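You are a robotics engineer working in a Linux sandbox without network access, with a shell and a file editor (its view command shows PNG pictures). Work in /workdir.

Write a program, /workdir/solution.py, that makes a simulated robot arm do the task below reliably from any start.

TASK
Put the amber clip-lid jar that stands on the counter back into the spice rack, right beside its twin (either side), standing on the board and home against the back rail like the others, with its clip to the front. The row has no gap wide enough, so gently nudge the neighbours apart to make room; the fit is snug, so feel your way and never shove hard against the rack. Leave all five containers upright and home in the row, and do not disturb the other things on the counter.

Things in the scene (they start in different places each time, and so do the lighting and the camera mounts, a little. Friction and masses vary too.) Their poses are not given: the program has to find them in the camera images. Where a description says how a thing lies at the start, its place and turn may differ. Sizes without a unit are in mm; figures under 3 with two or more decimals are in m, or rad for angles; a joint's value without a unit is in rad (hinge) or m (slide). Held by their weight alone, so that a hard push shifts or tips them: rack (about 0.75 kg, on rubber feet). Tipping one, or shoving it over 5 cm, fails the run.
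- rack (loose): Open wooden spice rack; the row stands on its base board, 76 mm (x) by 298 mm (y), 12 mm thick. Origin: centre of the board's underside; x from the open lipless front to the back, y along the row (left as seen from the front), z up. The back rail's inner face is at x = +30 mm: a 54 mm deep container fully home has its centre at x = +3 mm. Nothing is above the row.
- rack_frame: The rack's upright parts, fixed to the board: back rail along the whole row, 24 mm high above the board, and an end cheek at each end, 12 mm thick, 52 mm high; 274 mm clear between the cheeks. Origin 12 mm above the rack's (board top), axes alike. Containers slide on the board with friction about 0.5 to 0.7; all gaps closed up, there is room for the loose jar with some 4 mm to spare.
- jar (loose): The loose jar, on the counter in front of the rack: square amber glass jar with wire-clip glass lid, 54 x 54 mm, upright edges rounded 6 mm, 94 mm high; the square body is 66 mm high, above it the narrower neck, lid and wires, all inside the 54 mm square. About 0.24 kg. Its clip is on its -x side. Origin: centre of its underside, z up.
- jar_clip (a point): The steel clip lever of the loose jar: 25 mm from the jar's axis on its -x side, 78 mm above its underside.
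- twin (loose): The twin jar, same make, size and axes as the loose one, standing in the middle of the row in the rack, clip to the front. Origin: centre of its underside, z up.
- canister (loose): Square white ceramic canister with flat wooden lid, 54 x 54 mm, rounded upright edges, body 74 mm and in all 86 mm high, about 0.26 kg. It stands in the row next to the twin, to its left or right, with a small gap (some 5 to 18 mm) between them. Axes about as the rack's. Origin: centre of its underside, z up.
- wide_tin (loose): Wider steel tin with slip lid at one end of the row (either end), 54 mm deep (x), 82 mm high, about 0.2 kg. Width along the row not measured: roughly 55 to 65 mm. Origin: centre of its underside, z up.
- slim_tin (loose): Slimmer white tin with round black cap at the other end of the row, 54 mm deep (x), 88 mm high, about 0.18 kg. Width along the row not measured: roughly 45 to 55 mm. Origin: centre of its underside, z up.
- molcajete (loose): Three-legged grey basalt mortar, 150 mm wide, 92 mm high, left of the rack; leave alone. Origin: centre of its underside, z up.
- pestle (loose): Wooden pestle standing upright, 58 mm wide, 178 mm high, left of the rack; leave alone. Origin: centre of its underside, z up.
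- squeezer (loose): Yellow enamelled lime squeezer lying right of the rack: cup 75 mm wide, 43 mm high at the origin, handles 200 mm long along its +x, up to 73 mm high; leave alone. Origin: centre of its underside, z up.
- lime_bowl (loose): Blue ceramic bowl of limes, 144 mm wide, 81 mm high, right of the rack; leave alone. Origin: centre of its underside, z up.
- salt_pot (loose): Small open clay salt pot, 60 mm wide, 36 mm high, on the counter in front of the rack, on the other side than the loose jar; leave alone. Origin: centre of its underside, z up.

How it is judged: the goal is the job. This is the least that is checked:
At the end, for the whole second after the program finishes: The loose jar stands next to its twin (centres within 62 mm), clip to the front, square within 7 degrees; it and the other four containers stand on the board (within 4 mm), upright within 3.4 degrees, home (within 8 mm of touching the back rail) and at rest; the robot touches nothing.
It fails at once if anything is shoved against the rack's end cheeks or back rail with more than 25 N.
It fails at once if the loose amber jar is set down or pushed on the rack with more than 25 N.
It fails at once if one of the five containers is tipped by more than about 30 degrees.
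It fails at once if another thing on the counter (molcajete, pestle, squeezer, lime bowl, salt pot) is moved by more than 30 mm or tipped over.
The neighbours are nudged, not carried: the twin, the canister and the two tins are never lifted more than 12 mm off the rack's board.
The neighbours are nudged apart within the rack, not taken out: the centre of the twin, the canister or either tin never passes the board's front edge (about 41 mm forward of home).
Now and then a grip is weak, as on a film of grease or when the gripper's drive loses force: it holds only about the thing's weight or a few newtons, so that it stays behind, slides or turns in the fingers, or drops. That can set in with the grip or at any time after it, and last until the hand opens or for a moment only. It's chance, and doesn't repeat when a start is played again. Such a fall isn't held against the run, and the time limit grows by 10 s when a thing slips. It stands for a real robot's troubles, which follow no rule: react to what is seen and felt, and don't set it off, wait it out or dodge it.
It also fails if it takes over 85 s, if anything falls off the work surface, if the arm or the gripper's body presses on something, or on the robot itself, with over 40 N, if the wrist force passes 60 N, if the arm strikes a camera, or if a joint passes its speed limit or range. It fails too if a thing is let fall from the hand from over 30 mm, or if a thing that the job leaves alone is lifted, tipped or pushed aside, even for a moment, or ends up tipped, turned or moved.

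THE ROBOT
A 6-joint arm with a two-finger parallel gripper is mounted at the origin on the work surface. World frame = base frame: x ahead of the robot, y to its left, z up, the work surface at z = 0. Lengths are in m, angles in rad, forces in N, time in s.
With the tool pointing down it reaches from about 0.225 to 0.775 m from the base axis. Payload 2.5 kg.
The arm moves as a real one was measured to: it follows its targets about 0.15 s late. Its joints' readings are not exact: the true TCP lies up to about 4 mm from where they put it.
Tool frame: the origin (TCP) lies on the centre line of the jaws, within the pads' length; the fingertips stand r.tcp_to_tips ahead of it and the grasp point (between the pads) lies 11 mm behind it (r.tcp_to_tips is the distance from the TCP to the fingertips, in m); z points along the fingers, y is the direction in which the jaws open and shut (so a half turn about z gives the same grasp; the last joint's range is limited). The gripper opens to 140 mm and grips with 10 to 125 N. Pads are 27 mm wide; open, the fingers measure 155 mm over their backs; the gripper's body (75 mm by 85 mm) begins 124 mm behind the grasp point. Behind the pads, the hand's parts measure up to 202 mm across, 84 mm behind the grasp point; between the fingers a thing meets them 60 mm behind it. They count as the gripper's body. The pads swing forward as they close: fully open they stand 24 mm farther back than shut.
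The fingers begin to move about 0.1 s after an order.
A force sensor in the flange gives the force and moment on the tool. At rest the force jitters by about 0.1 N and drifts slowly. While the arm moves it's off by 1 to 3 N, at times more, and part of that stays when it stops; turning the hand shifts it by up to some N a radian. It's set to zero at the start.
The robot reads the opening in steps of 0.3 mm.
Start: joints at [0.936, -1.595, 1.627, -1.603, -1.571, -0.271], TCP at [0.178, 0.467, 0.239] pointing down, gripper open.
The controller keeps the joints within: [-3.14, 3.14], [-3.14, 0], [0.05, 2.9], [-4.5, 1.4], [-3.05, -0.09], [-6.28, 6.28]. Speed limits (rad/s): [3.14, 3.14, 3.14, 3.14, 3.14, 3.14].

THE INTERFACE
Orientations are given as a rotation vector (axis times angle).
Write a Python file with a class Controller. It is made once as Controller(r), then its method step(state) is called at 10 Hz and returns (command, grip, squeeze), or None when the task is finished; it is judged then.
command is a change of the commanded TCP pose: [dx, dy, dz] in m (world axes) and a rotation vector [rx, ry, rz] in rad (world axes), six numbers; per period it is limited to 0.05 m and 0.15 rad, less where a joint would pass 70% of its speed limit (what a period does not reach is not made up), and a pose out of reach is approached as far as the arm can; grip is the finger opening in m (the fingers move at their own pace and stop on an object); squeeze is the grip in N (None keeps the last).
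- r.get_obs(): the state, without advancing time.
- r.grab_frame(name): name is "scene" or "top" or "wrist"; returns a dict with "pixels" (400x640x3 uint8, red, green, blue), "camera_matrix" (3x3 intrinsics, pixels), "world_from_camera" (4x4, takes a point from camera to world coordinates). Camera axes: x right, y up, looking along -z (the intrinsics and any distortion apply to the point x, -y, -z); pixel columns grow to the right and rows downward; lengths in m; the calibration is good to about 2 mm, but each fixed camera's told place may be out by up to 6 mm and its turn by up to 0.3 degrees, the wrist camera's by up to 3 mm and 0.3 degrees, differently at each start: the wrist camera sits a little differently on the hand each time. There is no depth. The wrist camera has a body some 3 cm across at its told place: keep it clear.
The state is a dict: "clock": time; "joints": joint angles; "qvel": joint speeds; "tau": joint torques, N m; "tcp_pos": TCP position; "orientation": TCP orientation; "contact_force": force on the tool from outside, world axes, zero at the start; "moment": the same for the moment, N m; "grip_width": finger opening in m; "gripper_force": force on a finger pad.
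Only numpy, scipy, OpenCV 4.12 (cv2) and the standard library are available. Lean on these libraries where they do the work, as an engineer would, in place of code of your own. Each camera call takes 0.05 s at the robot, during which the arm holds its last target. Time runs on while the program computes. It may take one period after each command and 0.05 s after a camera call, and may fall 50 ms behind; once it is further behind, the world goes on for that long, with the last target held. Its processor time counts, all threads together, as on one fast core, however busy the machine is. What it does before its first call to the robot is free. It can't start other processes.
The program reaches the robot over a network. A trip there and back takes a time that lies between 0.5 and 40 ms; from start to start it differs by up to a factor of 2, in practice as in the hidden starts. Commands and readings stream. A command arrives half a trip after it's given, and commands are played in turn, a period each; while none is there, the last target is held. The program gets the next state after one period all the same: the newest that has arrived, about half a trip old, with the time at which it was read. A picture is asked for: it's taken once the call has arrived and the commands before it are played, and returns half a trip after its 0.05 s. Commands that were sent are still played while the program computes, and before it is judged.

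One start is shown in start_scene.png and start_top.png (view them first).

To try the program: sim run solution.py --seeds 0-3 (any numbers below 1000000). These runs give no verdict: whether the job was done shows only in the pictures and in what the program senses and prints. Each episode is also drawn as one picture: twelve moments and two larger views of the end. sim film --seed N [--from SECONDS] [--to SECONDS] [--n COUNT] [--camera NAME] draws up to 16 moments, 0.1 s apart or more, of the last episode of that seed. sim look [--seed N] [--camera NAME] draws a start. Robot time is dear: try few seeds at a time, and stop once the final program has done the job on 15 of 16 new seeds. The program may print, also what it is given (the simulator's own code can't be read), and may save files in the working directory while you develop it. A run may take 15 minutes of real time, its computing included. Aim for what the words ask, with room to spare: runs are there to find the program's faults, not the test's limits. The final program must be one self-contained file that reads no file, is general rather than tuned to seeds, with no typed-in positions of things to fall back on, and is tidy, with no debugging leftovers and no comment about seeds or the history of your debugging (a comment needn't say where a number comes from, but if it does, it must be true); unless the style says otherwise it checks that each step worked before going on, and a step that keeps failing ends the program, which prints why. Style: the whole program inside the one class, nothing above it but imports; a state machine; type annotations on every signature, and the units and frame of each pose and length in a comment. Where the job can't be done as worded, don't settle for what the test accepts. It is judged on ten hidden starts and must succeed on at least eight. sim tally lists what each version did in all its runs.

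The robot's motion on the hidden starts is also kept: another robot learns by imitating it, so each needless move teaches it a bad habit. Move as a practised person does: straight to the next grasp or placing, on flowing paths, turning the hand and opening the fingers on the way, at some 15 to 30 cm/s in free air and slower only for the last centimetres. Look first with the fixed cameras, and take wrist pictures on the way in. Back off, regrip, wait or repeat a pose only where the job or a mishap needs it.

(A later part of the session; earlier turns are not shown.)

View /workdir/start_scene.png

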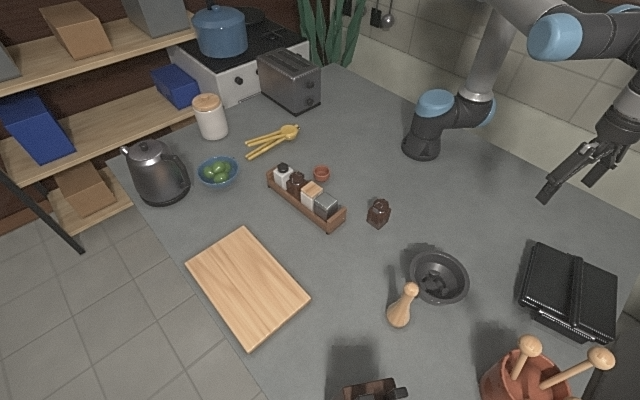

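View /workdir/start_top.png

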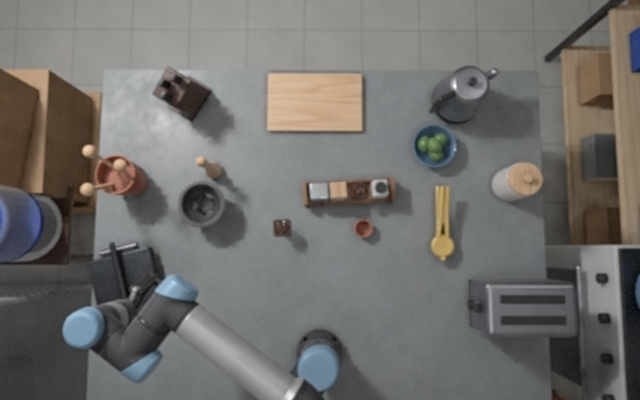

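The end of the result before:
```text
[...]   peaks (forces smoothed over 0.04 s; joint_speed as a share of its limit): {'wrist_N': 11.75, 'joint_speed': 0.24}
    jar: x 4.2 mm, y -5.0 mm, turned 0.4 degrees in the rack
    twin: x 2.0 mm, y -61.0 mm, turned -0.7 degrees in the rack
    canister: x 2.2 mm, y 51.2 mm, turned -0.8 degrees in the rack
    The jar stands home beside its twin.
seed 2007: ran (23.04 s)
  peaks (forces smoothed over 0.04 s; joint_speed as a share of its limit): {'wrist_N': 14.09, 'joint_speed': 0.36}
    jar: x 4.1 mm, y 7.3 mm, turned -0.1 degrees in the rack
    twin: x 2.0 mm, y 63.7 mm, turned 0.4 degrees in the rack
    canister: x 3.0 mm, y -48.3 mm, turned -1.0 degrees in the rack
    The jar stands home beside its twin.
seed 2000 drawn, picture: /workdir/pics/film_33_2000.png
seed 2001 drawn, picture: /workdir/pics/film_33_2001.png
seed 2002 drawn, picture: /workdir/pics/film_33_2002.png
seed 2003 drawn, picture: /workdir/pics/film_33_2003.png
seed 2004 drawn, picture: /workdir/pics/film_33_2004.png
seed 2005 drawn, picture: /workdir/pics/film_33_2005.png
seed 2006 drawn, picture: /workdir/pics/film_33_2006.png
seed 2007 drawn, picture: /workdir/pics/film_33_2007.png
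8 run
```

```bash
cd /workdir; cat > ends.py <<'E'
import cv2,glob,sys,numpy as np,subprocess
o=[]
for s in range(int(sys.argv[1]),int(sys.argv[2])):
    subprocess.run(['sim','look','--seed',str(s),'--camera','top'],capture_output=True)
    im=cv2.imread(sorted(glob.glob(f'pics/film_*_{s}.png'))[-1]);st=cv2.imread(f'pics/look_{s}.png')
    w=im[675:,220:440];t=im[675:,600:]
    o.append(np.hstack([cv2.resize(w,(196,400)),t[120:320,130:490].repeat(2,0).repeat(2,1)[:,::1][::2,::2].repeat(1,0).copy().__class__(0) if 0 else np.vstack([cv2.resize(st[110:290,160:490],(366,200)),cv2.resize(t[124:326,140:511],(366,200))])]))
o+=[o[0]*0]*(-len(o)%3)
cv2.imwrite('m.png',np.vstack([np.hstack(o[i:i+3]) for i in range(0,len(o),3)]))
E
python3 ends.py 2000 2008; sim film --seed 2002 --from 13.5 --to 20 --n 12 --camera wrist
```

View /workdir/m.png

```text
picture: /workdir/pics/part_1_2002.png
[ WARN:0@4.598] global loadsave.cpp:275 findDecoder imread_('pics/look_2000.png'): can't open/read file: check file path/integrity
Traceback (most recent call last):
  File "/workdir/ends.py", line 7, in <module>
    o.append(np.hstack([cv2.resize(w,(196,400)),t[120:320,130:490].repeat(2,0).repeat(2,1)[:,::1][::2,::2].repeat(1,0).copy().__class__(0) if 0 else np.vstack([cv2.resize(st[110:290,160:490],(366,200)),cv2.resize(t[124:326,140:511],(366,200))])]))
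                                                                                                                                                                           ~~^^^^^^^^^^^^^^^^^
TypeError: 'NoneType' object is not subscriptable
```

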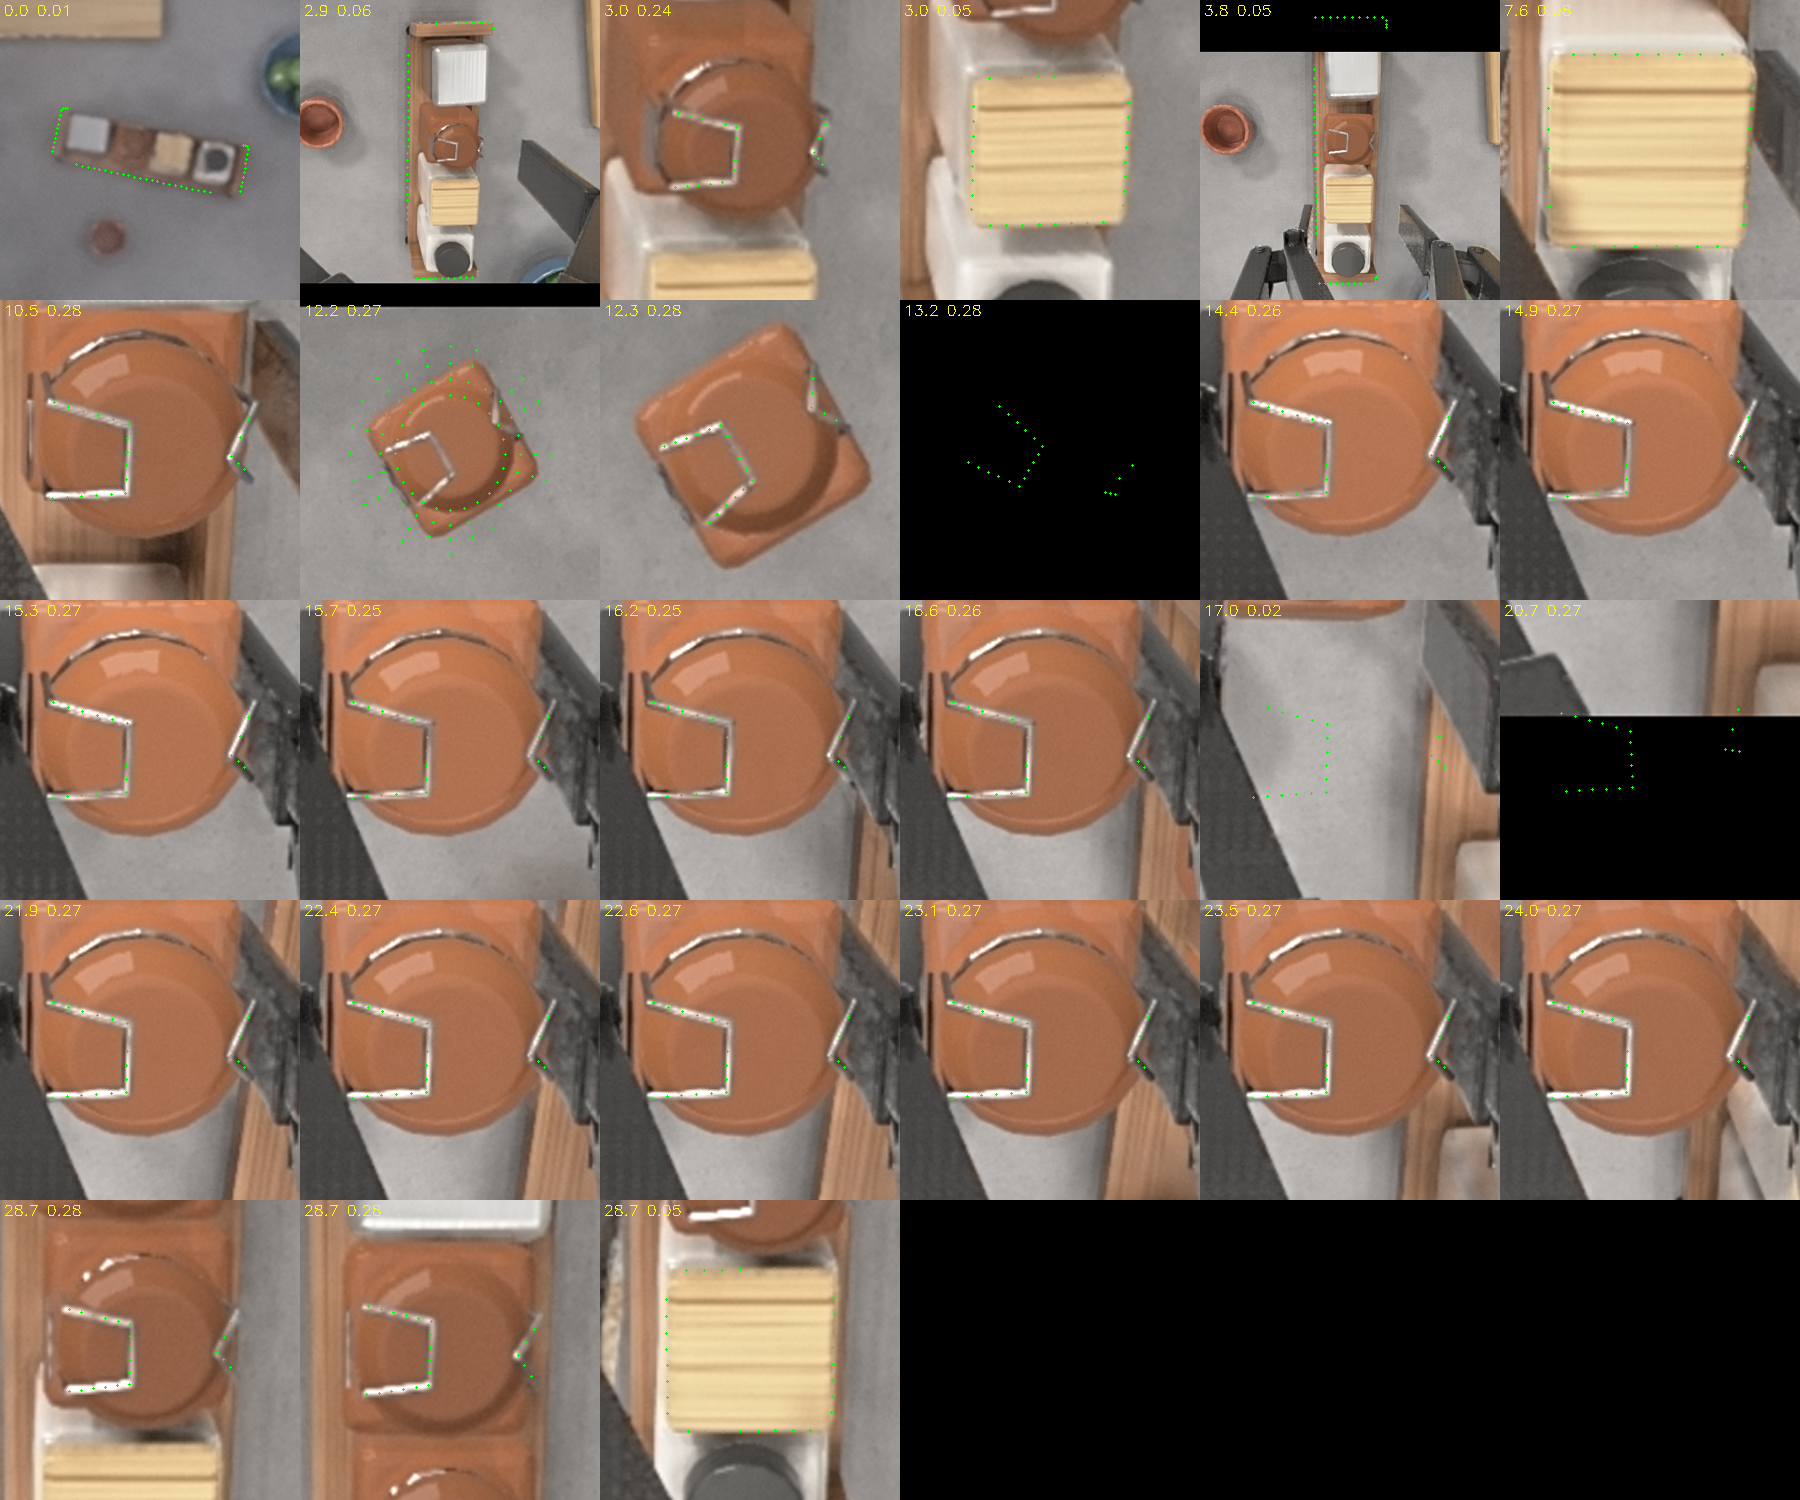

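```bash
cd /workdir; sim run solution.py --seeds 2008-2015 | tee v2.log | grep -v "SURVEY\|s  REACH\|s  NUDGE\|s  GRIP\|s  CARRY\|s  INSERT\|s  WITHDRAW\|printed\|drawn"
cat > ends.py <<'E'
import cv2,glob,sys,numpy as np,subprocess
for name,seeds in(('m.png',range(2000,2008)),('w.png',range(2008,2016))):
  o=[]
  for s in seeds:
    p=subprocess.run(['sim','look','--seed',str(s),'--camera','top'],capture_output=True,text=True).stdout.split()[-1]
    im=cv2.imread(sorted(glob.glob(f'pics/film_*_{s}.png'))[-1]);st=cv2.imread(p)
    w=im[675:,220:440];t=im[675:,600:]
    o.append(np.hstack([cv2.resize(w,(196,400)),np.vstack([cv2.resize(st[110:290,160:490],(366,200)),cv2.resize(t[124:326,120:491],(366,200))])]))
  o+=[o[0]*0]
  cv2.imwrite(name,np.vstack([np.hstack(o[i:i+3]) for i in range(0,9,3)]))
E
python3 ends.py
```

View /workdir/m.png

View /workdir/w.png

View /workdir/pics/part_1_2002.png

```text
seed 2008: ran (23.79 s)
  peaks (forces smoothed over 0.04 s; joint_speed as a share of its limit): {'wrist_N': 10.09, 'joint_speed': 0.41}
    jar: x 3.5 mm, y -5.5 mm, turned 0.7 degrees in the rack
    twin: x 2.2 mm, y 50.7 mm, turned 0.5 degrees in the rack
    canister: x 2.8 mm, y -61.6 mm, turned 0.2 degrees in the rack
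    The jar stands home beside its twin.
seed 2009: ran (23.48 s)
  peaks (forces smoothed over 0.04 s; joint_speed as a share of its limit): {'wrist_N': 10.92, 'joint_speed': 0.41}
    jar: x 3.2 mm, y 6.9 mm, turned -0.0 degrees in the rack
    twin: x 2.4 mm, y -48.9 mm, turned 0.4 degrees in the rack
    canister: x 2.7 mm, y 63.5 mm, turned -0.1 degrees in the rack
    The jar stands home beside its twin.
seed 2010: ran (22.24 s)
  peaks (forces smoothed over 0.04 s; joint_speed as a share of its limit): {'wrist_N': 11.96, 'joint_speed': 0.24}
    jar: x 3.4 mm, y 6.9 mm, turned -0.4 degrees in the rack
    twin: x 1.9 mm, y -49.3 mm, turned -0.1 degrees in the rack
    canister: x 3.0 mm, y 63.7 mm, turned -0.1 degrees in the rack
    The jar stands home beside its twin.
seed 2011: ran (25.93 s)
  peaks (forces smoothed over 0.04 s; joint_speed as a share of its limit): {'wrist_N': 10.79, 'joint_speed': 0.45}
    jar: x 2.8 mm, y -4.5 mm, turned -0.1 degrees in the rack
    twin: x 2.0 mm, y -60.5 mm, turned 0.5 degrees in the rack
    canister: x 2.2 mm, y 51.2 mm, turned -0.7 degrees in the rack
    The jar stands home beside its twin.
seed 2012: ran (23.67 s)
  peaks (forces smoothed over 0.04 s; joint_speed as a share of its limit): {'wrist_N': 11.24, 'joint_speed': 0.49}
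      7.2 s  the canister slipped instead of closing up
    jar: x 3.5 mm, y 8.1 mm, turned -0.2 degrees in the rack
    twin: x 1.6 mm, y 64.4 mm, turned 0.2 degrees in the rack
    canister: x 1.8 mm, y -47.2 mm, turned -0.0 degrees in the rack
    The jar stands home beside its twin.
seed 2013: ran (27.13 s)
  peaks (forces smoothed over 0.04 s; joint_speed as a share of its limit): {'wrist_N': 8.76, 'joint_speed': 0.41}
      8.8 s  the twin slipped instead of closing up
    jar: x 3.5 mm, y 6.9 mm, turned 0.5 degrees in the rack
    twin: x 2.0 mm, y -49.6 mm, turned -0.3 degrees in the rack
    canister: x 3.1 mm, y 62.8 mm, turned 0.3 degrees in the rack
    The jar stands home beside its twin.
seed 2014: ran (23.65 s)
  peaks (forces smoothed over 0.04 s; joint_speed as a share of its limit): {'wrist_N': 8.65, 'joint_speed': 0.4}
    jar: x 3.9 mm, y 7.0 mm, turned -0.0 degrees in the rack
    twin: x 1.9 mm, y -49.0 mm, turned -0.0 degrees in the rack
    canister: x 4.2 mm, y 63.4 mm, turned 0.1 degrees in the rack
    The jar stands home beside its twin.
seed 2015: ran (22.83 s)
  peaks (forces smoothed over 0.04 s; joint_speed as a share of its limit): {'wrist_N': 10.05, 'joint_speed': 0.37}
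    jar: x 4.6 mm, y 6.0 mm, turned -0.4 degrees in the rack
    twin: x 2.2 mm, y 61.9 mm, turned -0.3 degrees in the rack
    canister: x 2.9 mm, y -49.6 mm, turned 0.3 degrees in the rack
    The jar stands home beside its twin.
8 run
```

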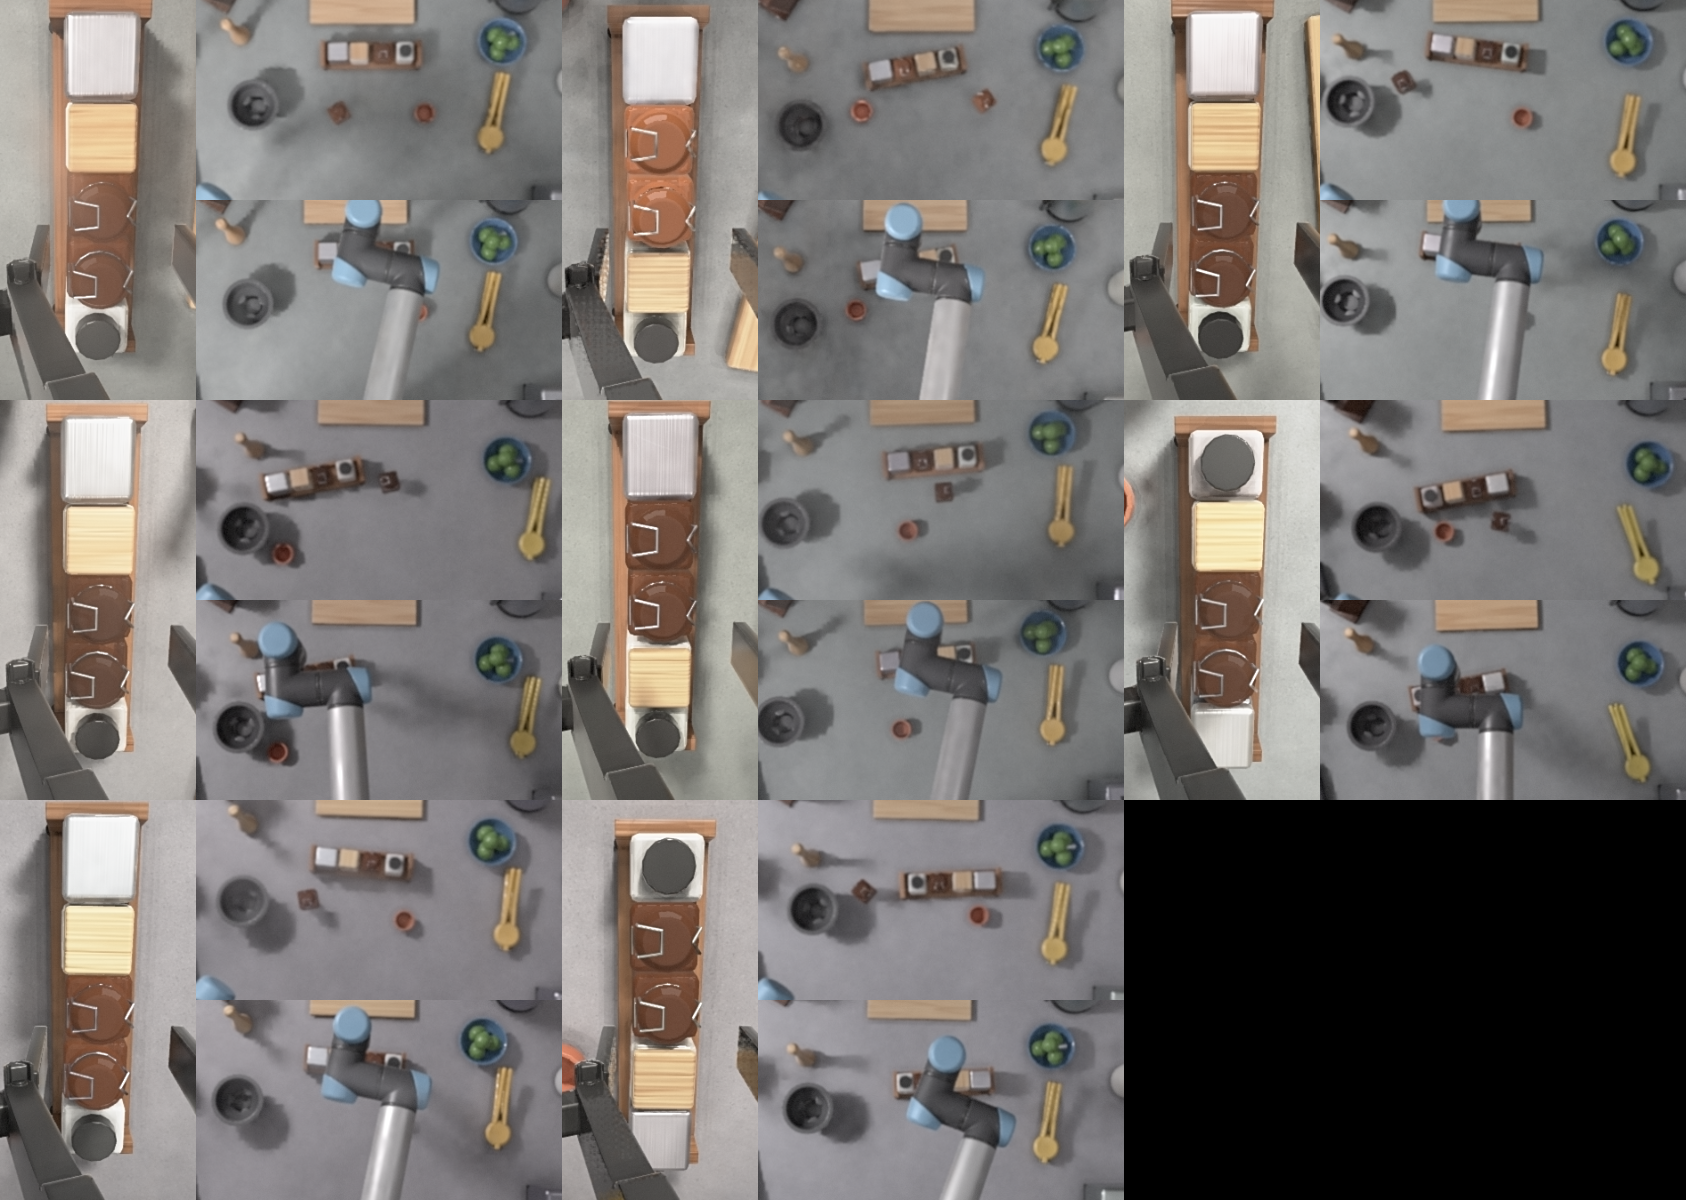

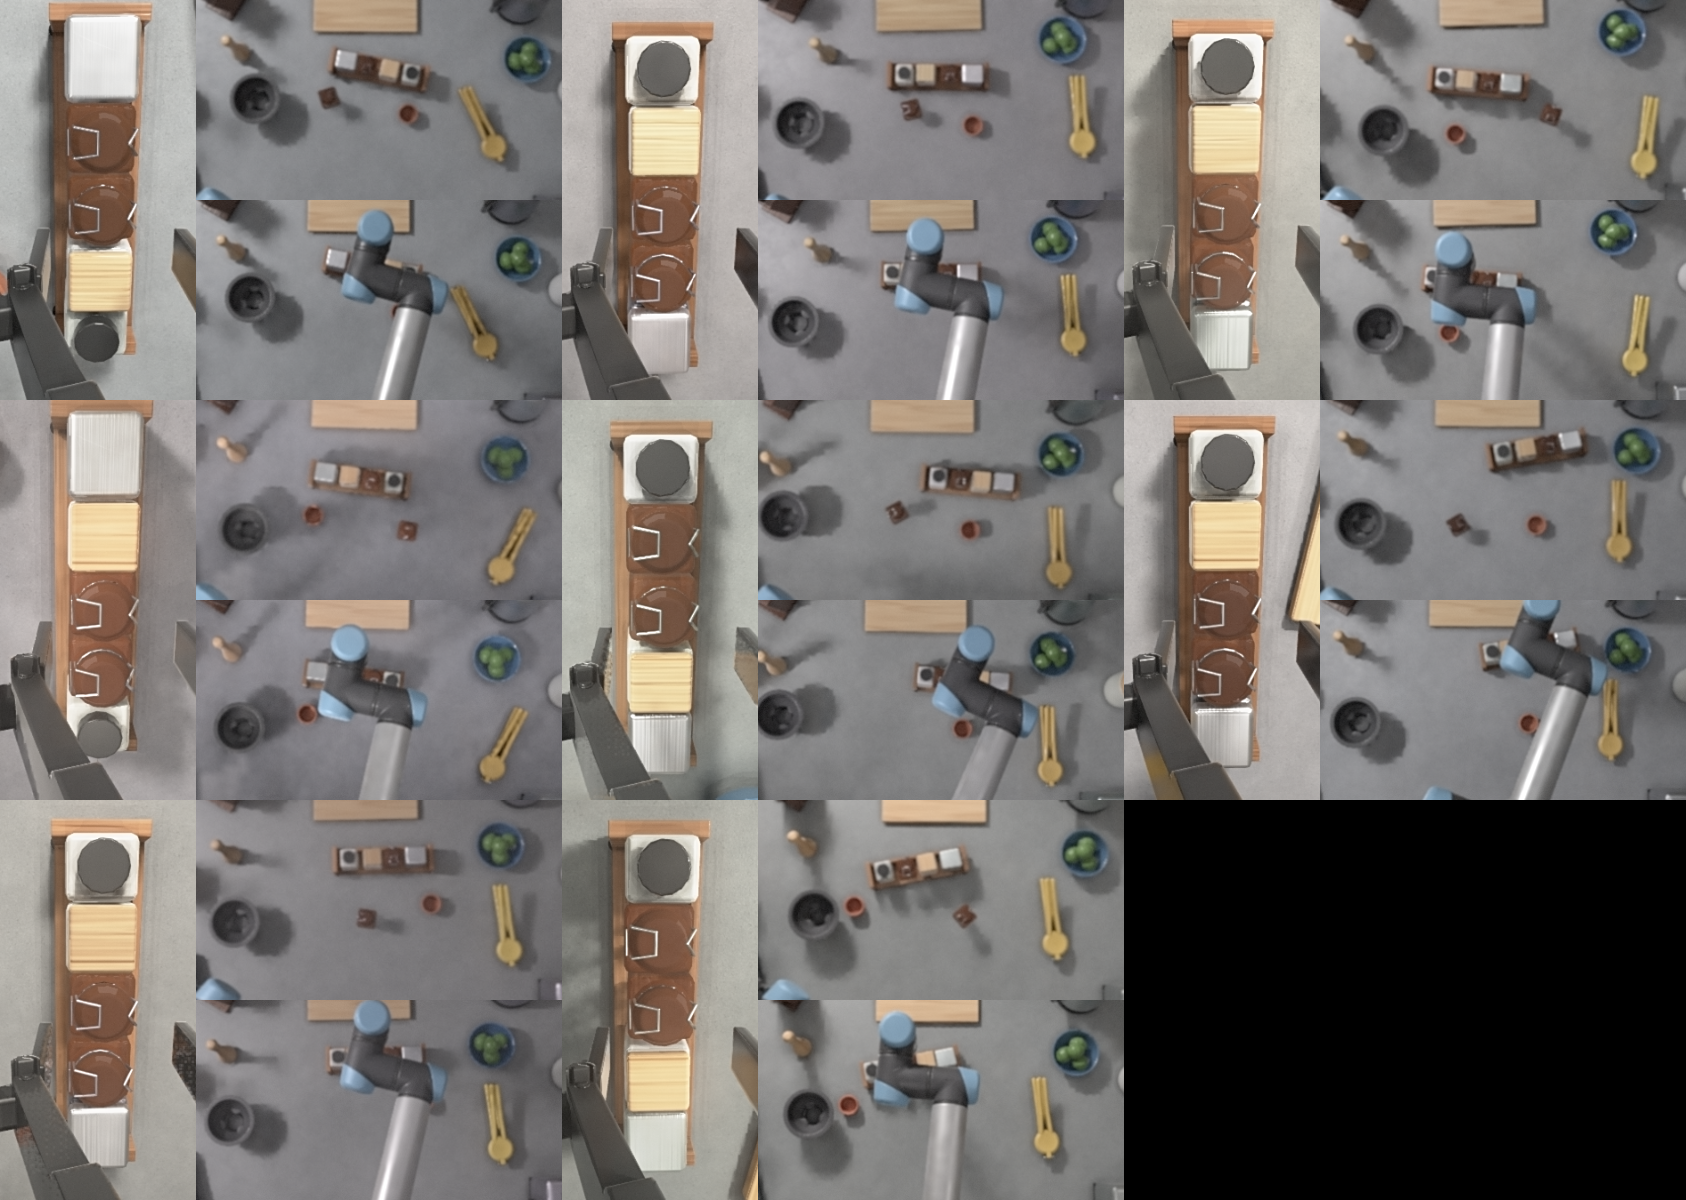

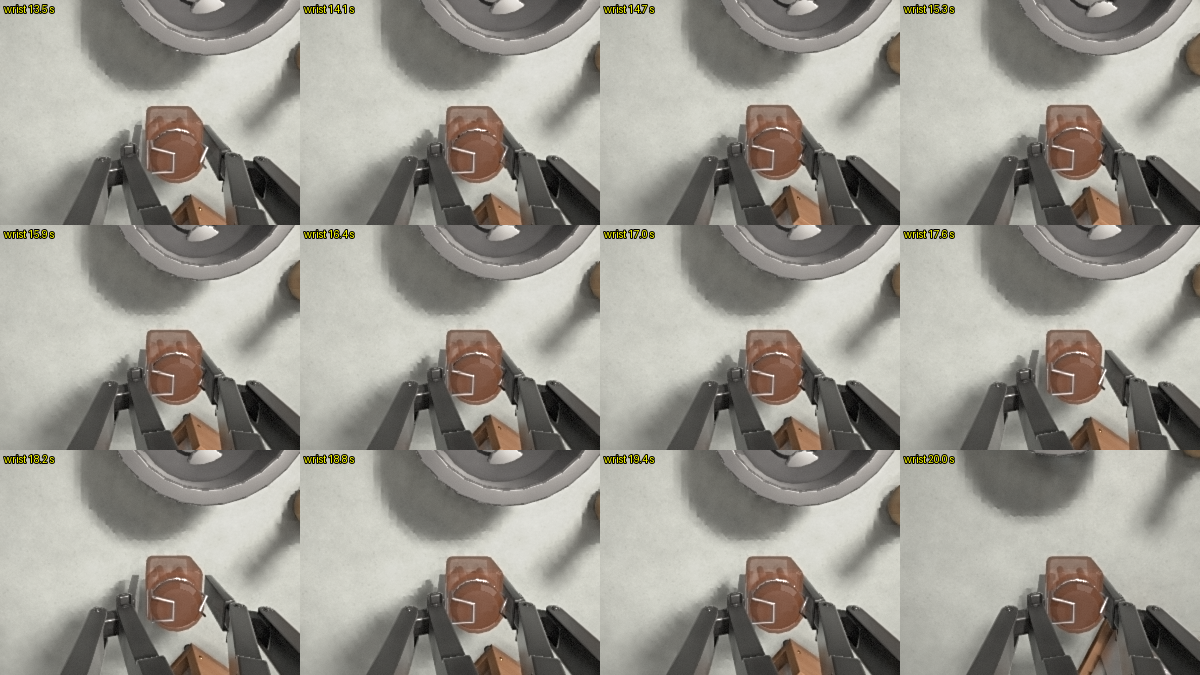

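```bash
cd /workdir; mkdir -p dev; mv *.txt *.log *.sh data m*.png w.png dev/; for f in *.py; do [ $f != solution.py ] && mv $f dev/; done; rm -rf __pycache__; ls; sim tally | tail -20; grep -n -i "seed\|dbg\|open(" solution.py
```

```text
dev
pics
solution.py
start_scene.png
start_top.png
version 1, probe0.py: 1 runs, on seeds 0; peak wrist force 0 N, highest fall 0 mm, largest shift of a thing to be left alone 0 mm
version 2, probe1.py: 4 runs, on seeds 1-4; peak wrist force 0 N, highest fall 0 mm, largest shift of a thing to be left alone 0 mm
version 3, probe1.py: 2 runs, on seeds 1,6; peak wrist force 2 N, highest fall 0 mm, largest shift of a thing to be left alone 0 mm
version 4, dev.py: 1 runs, on seeds 1; peak wrist force 10 N, highest fall 0 mm, largest shift of a thing to be left alone 0 mm
version 5, dev.py: 3 runs, on seeds 4-6; peak wrist force 32 N, highest fall 0 mm, largest shift of a thing to be left alone 0 mm
version 6, dev.py: 4 runs, on seeds 4-7; peak wrist force 12 N, highest fall 0 mm, largest shift of a thing to be left alone 0 mm
version 7, dev.py: 4 runs, on seeds 10,12,15,28; peak wrist force 14 N, highest fall 0 mm, largest shift of a thing to be left alone 0 mm
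version 8, dev.py: 4 runs, on seeds 100-103; peak wrist force 12 N, highest fall 0 mm, largest shift of a thing to be left alone 0 mm
version 9, dev_inj.py: 1 runs, on seeds 79; peak wrist force 12 N, highest fall 30 mm, largest shift of a thing to be left alone 0 mm
version 10, dev_inj.py: 1 runs, on seeds 55; peak wrist force 7 N, highest fall 0 mm, largest shift of a thing to be left alone 0 mm
version 11, solution.py as it stands: 16 runs, on seeds 2000-2015; peak wrist force 14 N, highest fall 0 mm, largest shift of a thing to be left alone 0 mm
```

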